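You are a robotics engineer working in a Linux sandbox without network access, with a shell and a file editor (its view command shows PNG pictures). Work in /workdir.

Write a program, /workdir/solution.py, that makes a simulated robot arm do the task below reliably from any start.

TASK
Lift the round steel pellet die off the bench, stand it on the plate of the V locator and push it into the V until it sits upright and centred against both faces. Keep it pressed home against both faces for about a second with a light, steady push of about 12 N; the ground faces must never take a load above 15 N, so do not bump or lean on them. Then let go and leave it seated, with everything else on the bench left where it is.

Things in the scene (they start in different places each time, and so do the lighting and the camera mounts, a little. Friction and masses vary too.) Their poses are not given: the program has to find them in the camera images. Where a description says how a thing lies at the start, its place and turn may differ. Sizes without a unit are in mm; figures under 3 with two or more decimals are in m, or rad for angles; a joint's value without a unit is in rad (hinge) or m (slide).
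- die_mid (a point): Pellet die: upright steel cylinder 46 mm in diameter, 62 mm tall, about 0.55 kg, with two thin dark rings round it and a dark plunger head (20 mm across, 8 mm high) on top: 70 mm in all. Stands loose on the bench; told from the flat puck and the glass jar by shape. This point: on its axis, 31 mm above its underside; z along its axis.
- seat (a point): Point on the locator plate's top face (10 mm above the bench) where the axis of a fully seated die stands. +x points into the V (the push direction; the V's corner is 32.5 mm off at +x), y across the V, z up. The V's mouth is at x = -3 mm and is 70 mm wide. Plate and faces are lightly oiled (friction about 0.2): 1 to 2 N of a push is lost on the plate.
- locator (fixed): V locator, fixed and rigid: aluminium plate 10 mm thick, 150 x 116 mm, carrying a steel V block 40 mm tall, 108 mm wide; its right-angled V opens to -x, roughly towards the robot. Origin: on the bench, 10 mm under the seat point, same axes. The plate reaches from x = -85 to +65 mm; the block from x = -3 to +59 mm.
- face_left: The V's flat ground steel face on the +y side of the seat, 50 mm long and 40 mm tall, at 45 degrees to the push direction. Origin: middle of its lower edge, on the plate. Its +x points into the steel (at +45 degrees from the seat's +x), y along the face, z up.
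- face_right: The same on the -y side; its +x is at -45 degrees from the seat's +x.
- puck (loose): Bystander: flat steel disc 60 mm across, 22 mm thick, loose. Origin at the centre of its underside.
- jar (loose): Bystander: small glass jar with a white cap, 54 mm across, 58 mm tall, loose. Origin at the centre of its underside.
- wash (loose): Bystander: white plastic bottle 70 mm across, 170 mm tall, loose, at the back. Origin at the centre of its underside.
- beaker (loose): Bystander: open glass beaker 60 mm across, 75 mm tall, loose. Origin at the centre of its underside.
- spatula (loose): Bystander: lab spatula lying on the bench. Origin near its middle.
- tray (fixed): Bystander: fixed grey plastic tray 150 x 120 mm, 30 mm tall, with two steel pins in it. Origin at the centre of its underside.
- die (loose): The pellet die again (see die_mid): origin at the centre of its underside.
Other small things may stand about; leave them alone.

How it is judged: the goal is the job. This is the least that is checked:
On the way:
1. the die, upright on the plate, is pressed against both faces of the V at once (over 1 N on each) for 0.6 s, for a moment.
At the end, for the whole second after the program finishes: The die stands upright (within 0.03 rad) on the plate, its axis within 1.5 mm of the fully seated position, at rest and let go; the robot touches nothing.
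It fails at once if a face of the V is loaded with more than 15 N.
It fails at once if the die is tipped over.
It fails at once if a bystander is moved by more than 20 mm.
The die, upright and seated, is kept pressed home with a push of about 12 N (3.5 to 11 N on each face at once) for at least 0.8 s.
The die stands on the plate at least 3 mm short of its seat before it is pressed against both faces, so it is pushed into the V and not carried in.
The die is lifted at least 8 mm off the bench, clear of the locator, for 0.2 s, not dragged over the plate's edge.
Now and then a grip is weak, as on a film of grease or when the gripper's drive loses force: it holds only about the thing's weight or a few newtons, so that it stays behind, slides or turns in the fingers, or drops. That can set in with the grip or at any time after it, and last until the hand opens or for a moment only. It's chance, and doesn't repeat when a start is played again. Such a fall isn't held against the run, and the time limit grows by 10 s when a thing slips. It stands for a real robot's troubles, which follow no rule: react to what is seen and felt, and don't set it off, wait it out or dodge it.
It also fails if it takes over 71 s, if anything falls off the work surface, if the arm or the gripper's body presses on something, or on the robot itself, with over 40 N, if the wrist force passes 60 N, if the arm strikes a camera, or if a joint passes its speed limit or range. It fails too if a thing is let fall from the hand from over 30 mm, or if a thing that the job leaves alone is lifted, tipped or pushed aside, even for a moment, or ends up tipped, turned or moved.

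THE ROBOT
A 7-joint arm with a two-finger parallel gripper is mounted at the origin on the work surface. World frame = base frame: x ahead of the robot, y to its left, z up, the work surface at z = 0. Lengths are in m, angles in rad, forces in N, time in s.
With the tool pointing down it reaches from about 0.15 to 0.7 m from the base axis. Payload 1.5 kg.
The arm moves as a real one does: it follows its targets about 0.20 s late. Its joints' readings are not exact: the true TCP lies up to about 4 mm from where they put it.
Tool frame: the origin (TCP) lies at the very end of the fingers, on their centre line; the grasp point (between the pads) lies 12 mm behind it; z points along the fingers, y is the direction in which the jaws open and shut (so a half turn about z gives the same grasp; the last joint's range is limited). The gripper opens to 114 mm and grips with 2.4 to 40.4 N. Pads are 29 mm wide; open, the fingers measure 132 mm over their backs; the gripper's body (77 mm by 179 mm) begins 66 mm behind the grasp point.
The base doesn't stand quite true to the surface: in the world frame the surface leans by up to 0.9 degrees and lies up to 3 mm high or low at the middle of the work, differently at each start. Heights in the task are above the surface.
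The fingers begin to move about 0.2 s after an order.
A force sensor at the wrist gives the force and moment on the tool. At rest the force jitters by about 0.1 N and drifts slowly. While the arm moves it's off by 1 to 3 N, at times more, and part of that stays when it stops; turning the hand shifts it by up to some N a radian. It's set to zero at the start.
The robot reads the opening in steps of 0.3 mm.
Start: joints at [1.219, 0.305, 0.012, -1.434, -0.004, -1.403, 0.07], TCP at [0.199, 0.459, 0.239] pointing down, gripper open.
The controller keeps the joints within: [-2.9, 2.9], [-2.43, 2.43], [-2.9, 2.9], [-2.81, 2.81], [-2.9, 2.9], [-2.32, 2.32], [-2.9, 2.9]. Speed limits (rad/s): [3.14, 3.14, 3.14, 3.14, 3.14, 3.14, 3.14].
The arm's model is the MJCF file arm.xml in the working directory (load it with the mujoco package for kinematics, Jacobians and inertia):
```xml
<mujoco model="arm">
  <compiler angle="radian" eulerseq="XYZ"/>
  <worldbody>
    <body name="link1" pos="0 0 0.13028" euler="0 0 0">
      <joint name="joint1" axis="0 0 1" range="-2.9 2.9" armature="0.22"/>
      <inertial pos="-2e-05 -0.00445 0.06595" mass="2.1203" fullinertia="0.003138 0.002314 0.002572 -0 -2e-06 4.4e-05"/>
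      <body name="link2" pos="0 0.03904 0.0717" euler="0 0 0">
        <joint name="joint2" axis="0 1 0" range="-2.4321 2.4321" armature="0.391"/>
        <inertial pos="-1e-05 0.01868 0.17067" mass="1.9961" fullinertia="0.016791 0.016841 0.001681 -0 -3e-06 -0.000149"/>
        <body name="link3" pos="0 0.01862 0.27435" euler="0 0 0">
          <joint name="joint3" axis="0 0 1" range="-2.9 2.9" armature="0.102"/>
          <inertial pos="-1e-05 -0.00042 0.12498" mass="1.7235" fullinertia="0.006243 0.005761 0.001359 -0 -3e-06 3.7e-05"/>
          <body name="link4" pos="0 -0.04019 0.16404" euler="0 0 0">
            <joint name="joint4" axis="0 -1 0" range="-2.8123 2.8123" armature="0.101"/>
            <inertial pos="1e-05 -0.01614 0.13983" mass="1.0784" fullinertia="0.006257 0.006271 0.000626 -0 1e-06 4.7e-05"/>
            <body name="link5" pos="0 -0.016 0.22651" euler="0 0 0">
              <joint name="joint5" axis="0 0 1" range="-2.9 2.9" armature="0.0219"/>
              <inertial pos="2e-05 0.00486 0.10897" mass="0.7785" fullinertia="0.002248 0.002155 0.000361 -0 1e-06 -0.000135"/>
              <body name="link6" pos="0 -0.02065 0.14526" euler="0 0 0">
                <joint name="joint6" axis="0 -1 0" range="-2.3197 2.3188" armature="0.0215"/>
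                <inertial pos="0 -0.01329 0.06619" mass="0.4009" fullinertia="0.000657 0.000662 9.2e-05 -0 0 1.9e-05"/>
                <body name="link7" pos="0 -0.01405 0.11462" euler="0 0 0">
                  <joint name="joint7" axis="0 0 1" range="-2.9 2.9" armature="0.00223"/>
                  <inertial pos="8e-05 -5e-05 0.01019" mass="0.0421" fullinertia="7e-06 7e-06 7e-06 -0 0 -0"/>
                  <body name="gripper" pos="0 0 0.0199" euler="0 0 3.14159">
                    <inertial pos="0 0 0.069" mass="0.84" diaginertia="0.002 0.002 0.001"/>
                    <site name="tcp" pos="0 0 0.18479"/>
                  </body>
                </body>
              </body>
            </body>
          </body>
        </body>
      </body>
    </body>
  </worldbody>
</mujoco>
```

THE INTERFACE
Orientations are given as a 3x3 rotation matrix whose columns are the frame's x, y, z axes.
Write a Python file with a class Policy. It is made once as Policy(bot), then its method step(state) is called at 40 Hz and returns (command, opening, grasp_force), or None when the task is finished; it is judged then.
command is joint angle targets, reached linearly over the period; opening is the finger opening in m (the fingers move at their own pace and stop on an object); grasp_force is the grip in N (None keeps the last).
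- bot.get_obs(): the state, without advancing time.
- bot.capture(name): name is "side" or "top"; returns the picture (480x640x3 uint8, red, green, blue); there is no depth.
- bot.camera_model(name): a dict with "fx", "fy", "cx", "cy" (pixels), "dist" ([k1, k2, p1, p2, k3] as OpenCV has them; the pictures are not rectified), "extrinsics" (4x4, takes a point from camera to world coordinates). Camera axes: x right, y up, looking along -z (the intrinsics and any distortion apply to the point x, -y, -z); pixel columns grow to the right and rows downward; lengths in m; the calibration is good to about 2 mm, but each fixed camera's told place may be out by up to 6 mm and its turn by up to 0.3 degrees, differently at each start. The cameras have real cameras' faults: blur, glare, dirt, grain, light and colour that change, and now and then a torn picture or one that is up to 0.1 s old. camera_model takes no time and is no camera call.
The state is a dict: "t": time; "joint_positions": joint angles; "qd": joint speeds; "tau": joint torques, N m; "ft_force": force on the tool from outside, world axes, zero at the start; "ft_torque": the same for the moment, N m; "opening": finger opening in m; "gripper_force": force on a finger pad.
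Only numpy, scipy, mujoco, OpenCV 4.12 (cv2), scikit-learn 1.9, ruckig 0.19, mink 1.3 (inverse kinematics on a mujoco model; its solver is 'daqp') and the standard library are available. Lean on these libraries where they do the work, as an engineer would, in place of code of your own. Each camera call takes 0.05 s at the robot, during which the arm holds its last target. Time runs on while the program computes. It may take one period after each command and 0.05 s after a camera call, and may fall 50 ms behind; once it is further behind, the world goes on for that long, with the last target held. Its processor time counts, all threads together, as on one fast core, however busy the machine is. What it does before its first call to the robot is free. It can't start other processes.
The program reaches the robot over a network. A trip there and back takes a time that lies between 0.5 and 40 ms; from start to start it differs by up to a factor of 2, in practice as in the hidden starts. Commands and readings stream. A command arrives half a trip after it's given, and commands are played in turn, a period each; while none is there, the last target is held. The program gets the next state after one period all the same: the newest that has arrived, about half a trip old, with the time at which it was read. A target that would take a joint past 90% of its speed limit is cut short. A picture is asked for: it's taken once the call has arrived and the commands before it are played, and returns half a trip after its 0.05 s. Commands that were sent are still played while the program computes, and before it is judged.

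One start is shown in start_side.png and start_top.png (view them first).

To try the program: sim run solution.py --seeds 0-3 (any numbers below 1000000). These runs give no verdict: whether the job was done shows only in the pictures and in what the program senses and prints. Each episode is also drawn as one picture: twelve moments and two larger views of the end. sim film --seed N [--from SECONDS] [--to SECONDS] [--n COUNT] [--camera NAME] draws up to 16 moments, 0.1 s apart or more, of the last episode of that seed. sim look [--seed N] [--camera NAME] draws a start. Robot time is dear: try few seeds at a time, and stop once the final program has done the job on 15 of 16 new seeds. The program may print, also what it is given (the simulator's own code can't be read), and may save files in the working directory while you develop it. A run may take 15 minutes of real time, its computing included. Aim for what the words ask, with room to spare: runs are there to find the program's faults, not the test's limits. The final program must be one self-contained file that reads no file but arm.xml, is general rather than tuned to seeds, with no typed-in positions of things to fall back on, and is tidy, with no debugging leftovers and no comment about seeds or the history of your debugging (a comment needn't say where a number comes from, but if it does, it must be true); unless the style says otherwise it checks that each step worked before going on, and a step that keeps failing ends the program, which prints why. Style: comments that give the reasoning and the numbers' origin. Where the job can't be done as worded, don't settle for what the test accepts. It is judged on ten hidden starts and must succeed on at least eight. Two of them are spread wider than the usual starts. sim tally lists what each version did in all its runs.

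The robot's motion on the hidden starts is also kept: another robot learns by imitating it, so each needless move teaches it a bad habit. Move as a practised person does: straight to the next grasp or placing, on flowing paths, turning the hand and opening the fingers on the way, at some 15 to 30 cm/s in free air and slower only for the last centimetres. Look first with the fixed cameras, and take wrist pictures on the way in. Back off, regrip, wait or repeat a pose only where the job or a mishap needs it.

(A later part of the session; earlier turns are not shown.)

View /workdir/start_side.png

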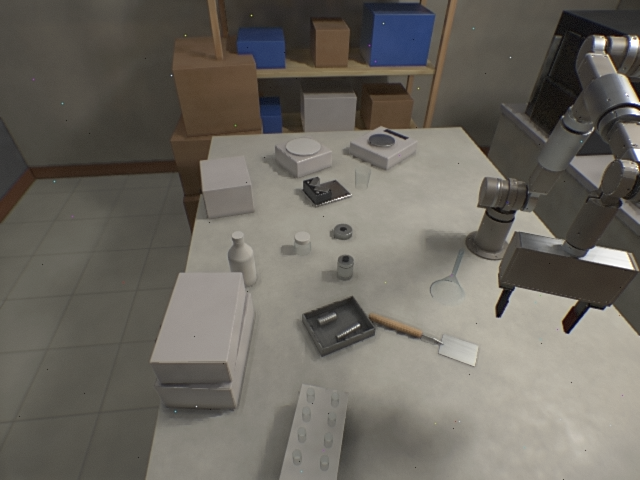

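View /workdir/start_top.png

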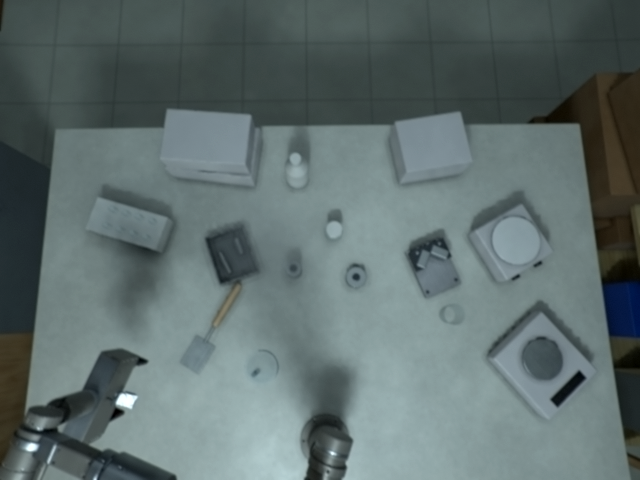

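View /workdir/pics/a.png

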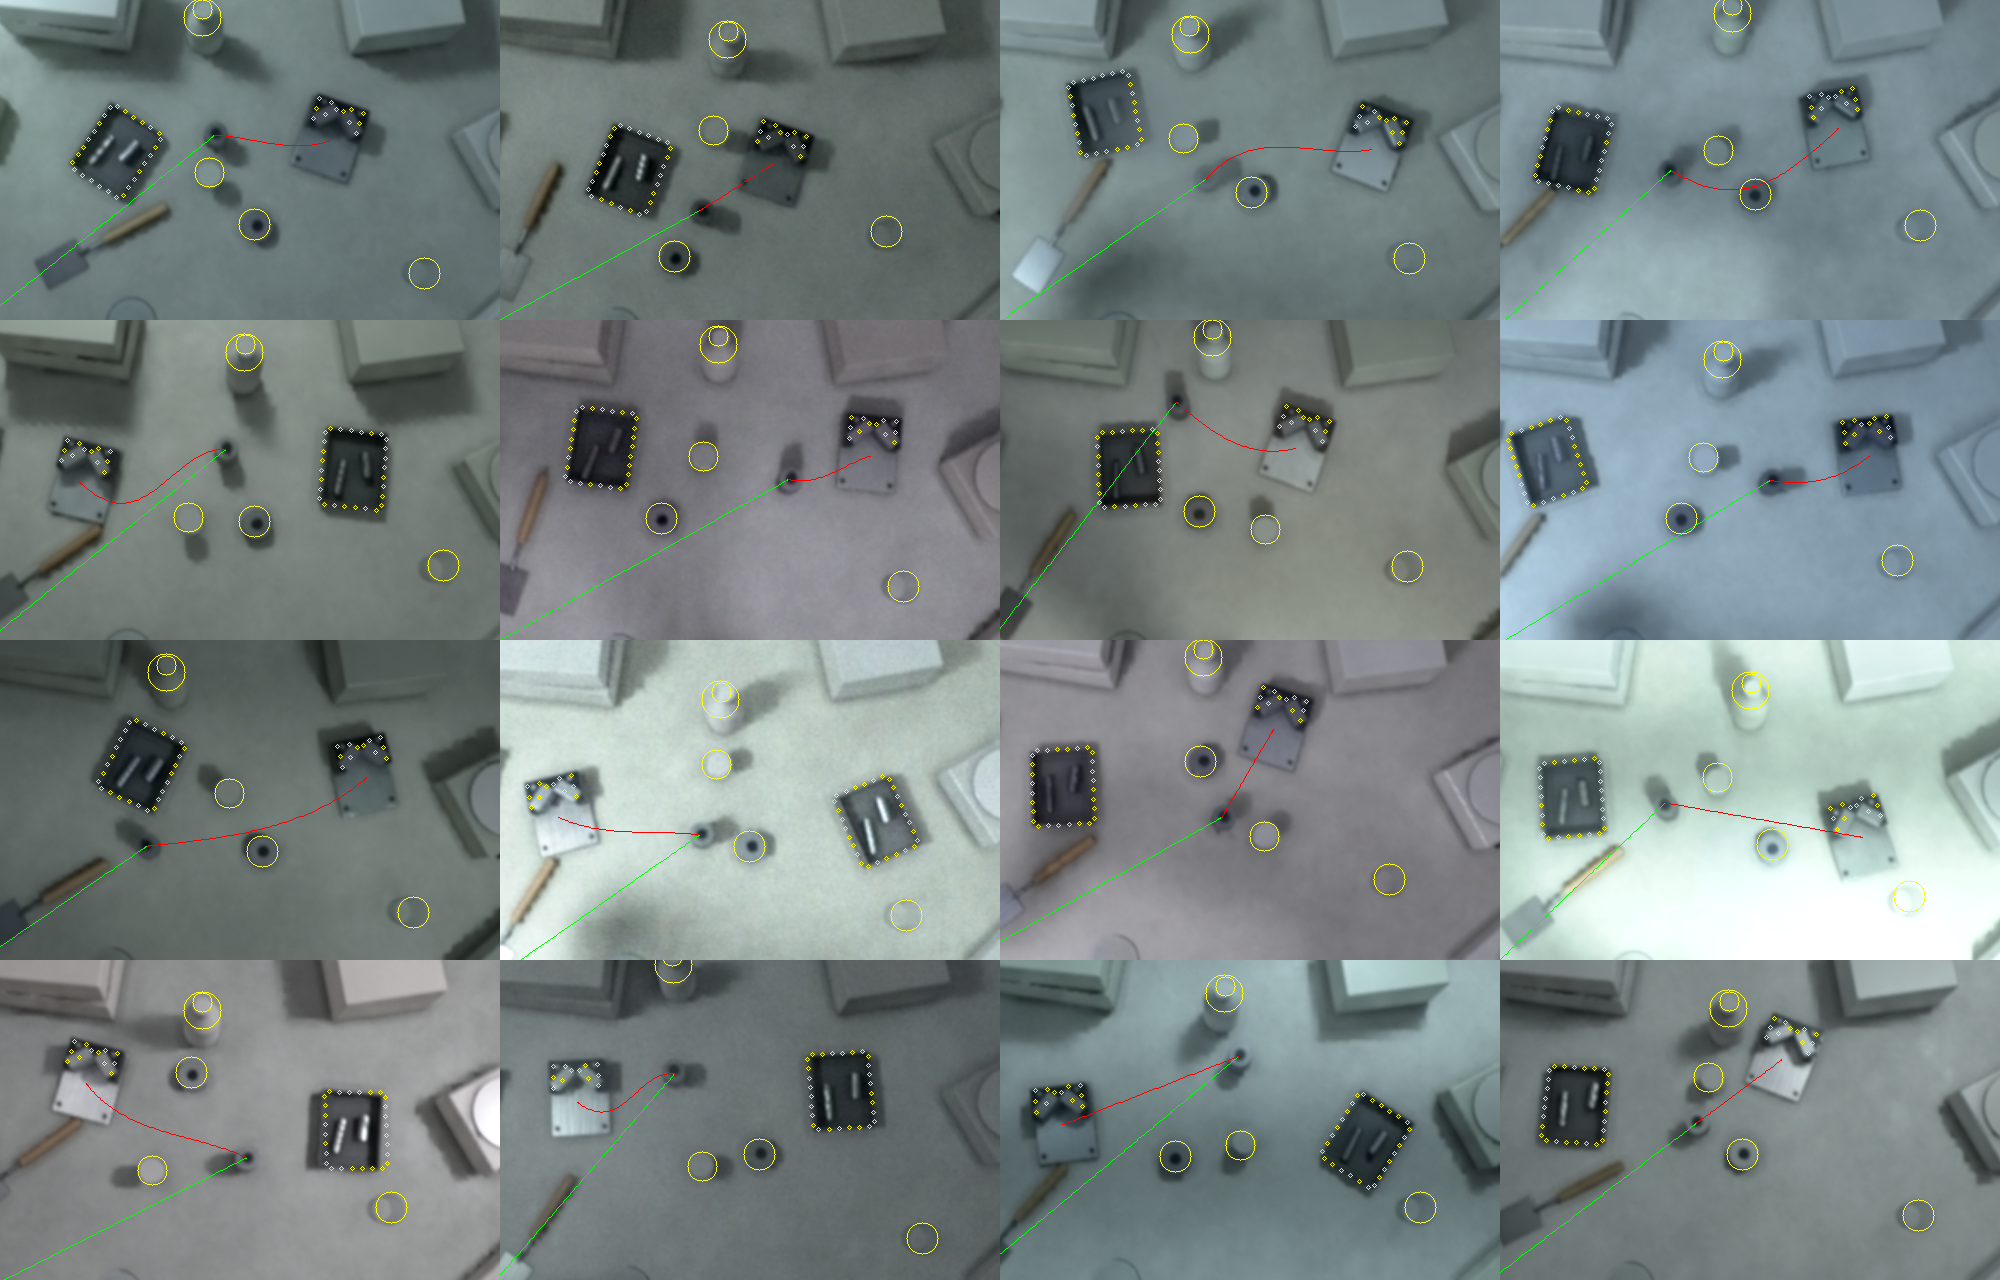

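```bash
cd /workdir; cat solution.py dev/tail.py > dev/x.py; sim run dev/x.py --seeds 0-3
```

```text
seed 0: ran (19.0 s, 0.58 s of it while the program computed)
  peaks (forces smoothed over 0.04 s; joint_speed as a share of its limit): {'wrist_N': 13.03, 'joint_speed': 0.21}
  printed:
    die at [0.502 0.013], seat at [ 0.576 -0.312] turned -0.38 rad
    pressed with 11.6 N (-0.8 N sideways) for 1.2 s
    done: the side camera has the die (0.2, -1.2) mm from its seat
    data/r_576_312.pkl 0.0
seed 1: ran (18.95 s, 0.57 s of it while the program computed)
  peaks (forces smoothed over 0.04 s; joint_speed as a share of its limit): {'wrist_N': 12.67, 'joint_speed': 0.29}
  printed:
    die at [0.516 0.096], seat at [ 0.613 -0.227] turned 0.17 rad
    pressed with 11.4 N (0.5 N sideways) for 1.2 s
    done: the side camera has the die (-1.1, -3.3) mm from its seat
    data/r_612_227.pkl 0.0
seed 2: ran (27.12 s, 0.54 s of it while the program computed)
  peaks (forces smoothed over 0.04 s; joint_speed as a share of its limit): {'wrist_N': 12.35, 'joint_speed': 0.22}
  printed:
    die at [0.443 0.023], seat at [ 0.557 -0.124] turned -0.32 rad
    5.7 s: the die slipped
    10.6 s: the die slipped
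    pressed with 11.3 N (-0.9 N sideways) for 1.2 s
    done: the side camera has the die (-1.8, -0.7) mm from its seat
    data/r_556_123.pkl 0.0
seed 3: ran (18.19 s, 0.57 s of it while the program computed)
  peaks (forces smoothed over 0.04 s; joint_speed as a share of its limit): {'wrist_N': 12.96, 'joint_speed': 0.34}
  printed:
    die at [0.566 0.022], seat at [ 0.581 -0.208] turned -0.31 rad
    pressed with 11.5 N (-0.9 N sideways) for 1.2 s
    done: the side camera has the die (-1.6, 1.2) mm from its seat
    data/r_581_208.pkl 0.0
seed 0 drawn, picture: /workdir/pics/film_22_0.png
seed 1 drawn, picture: /workdir/pics/film_22_1.png
seed 2 drawn, picture: /workdir/pics/film_22_2.png
seed 3 drawn, picture: /workdir/pics/film_22_3.png
4 run
```

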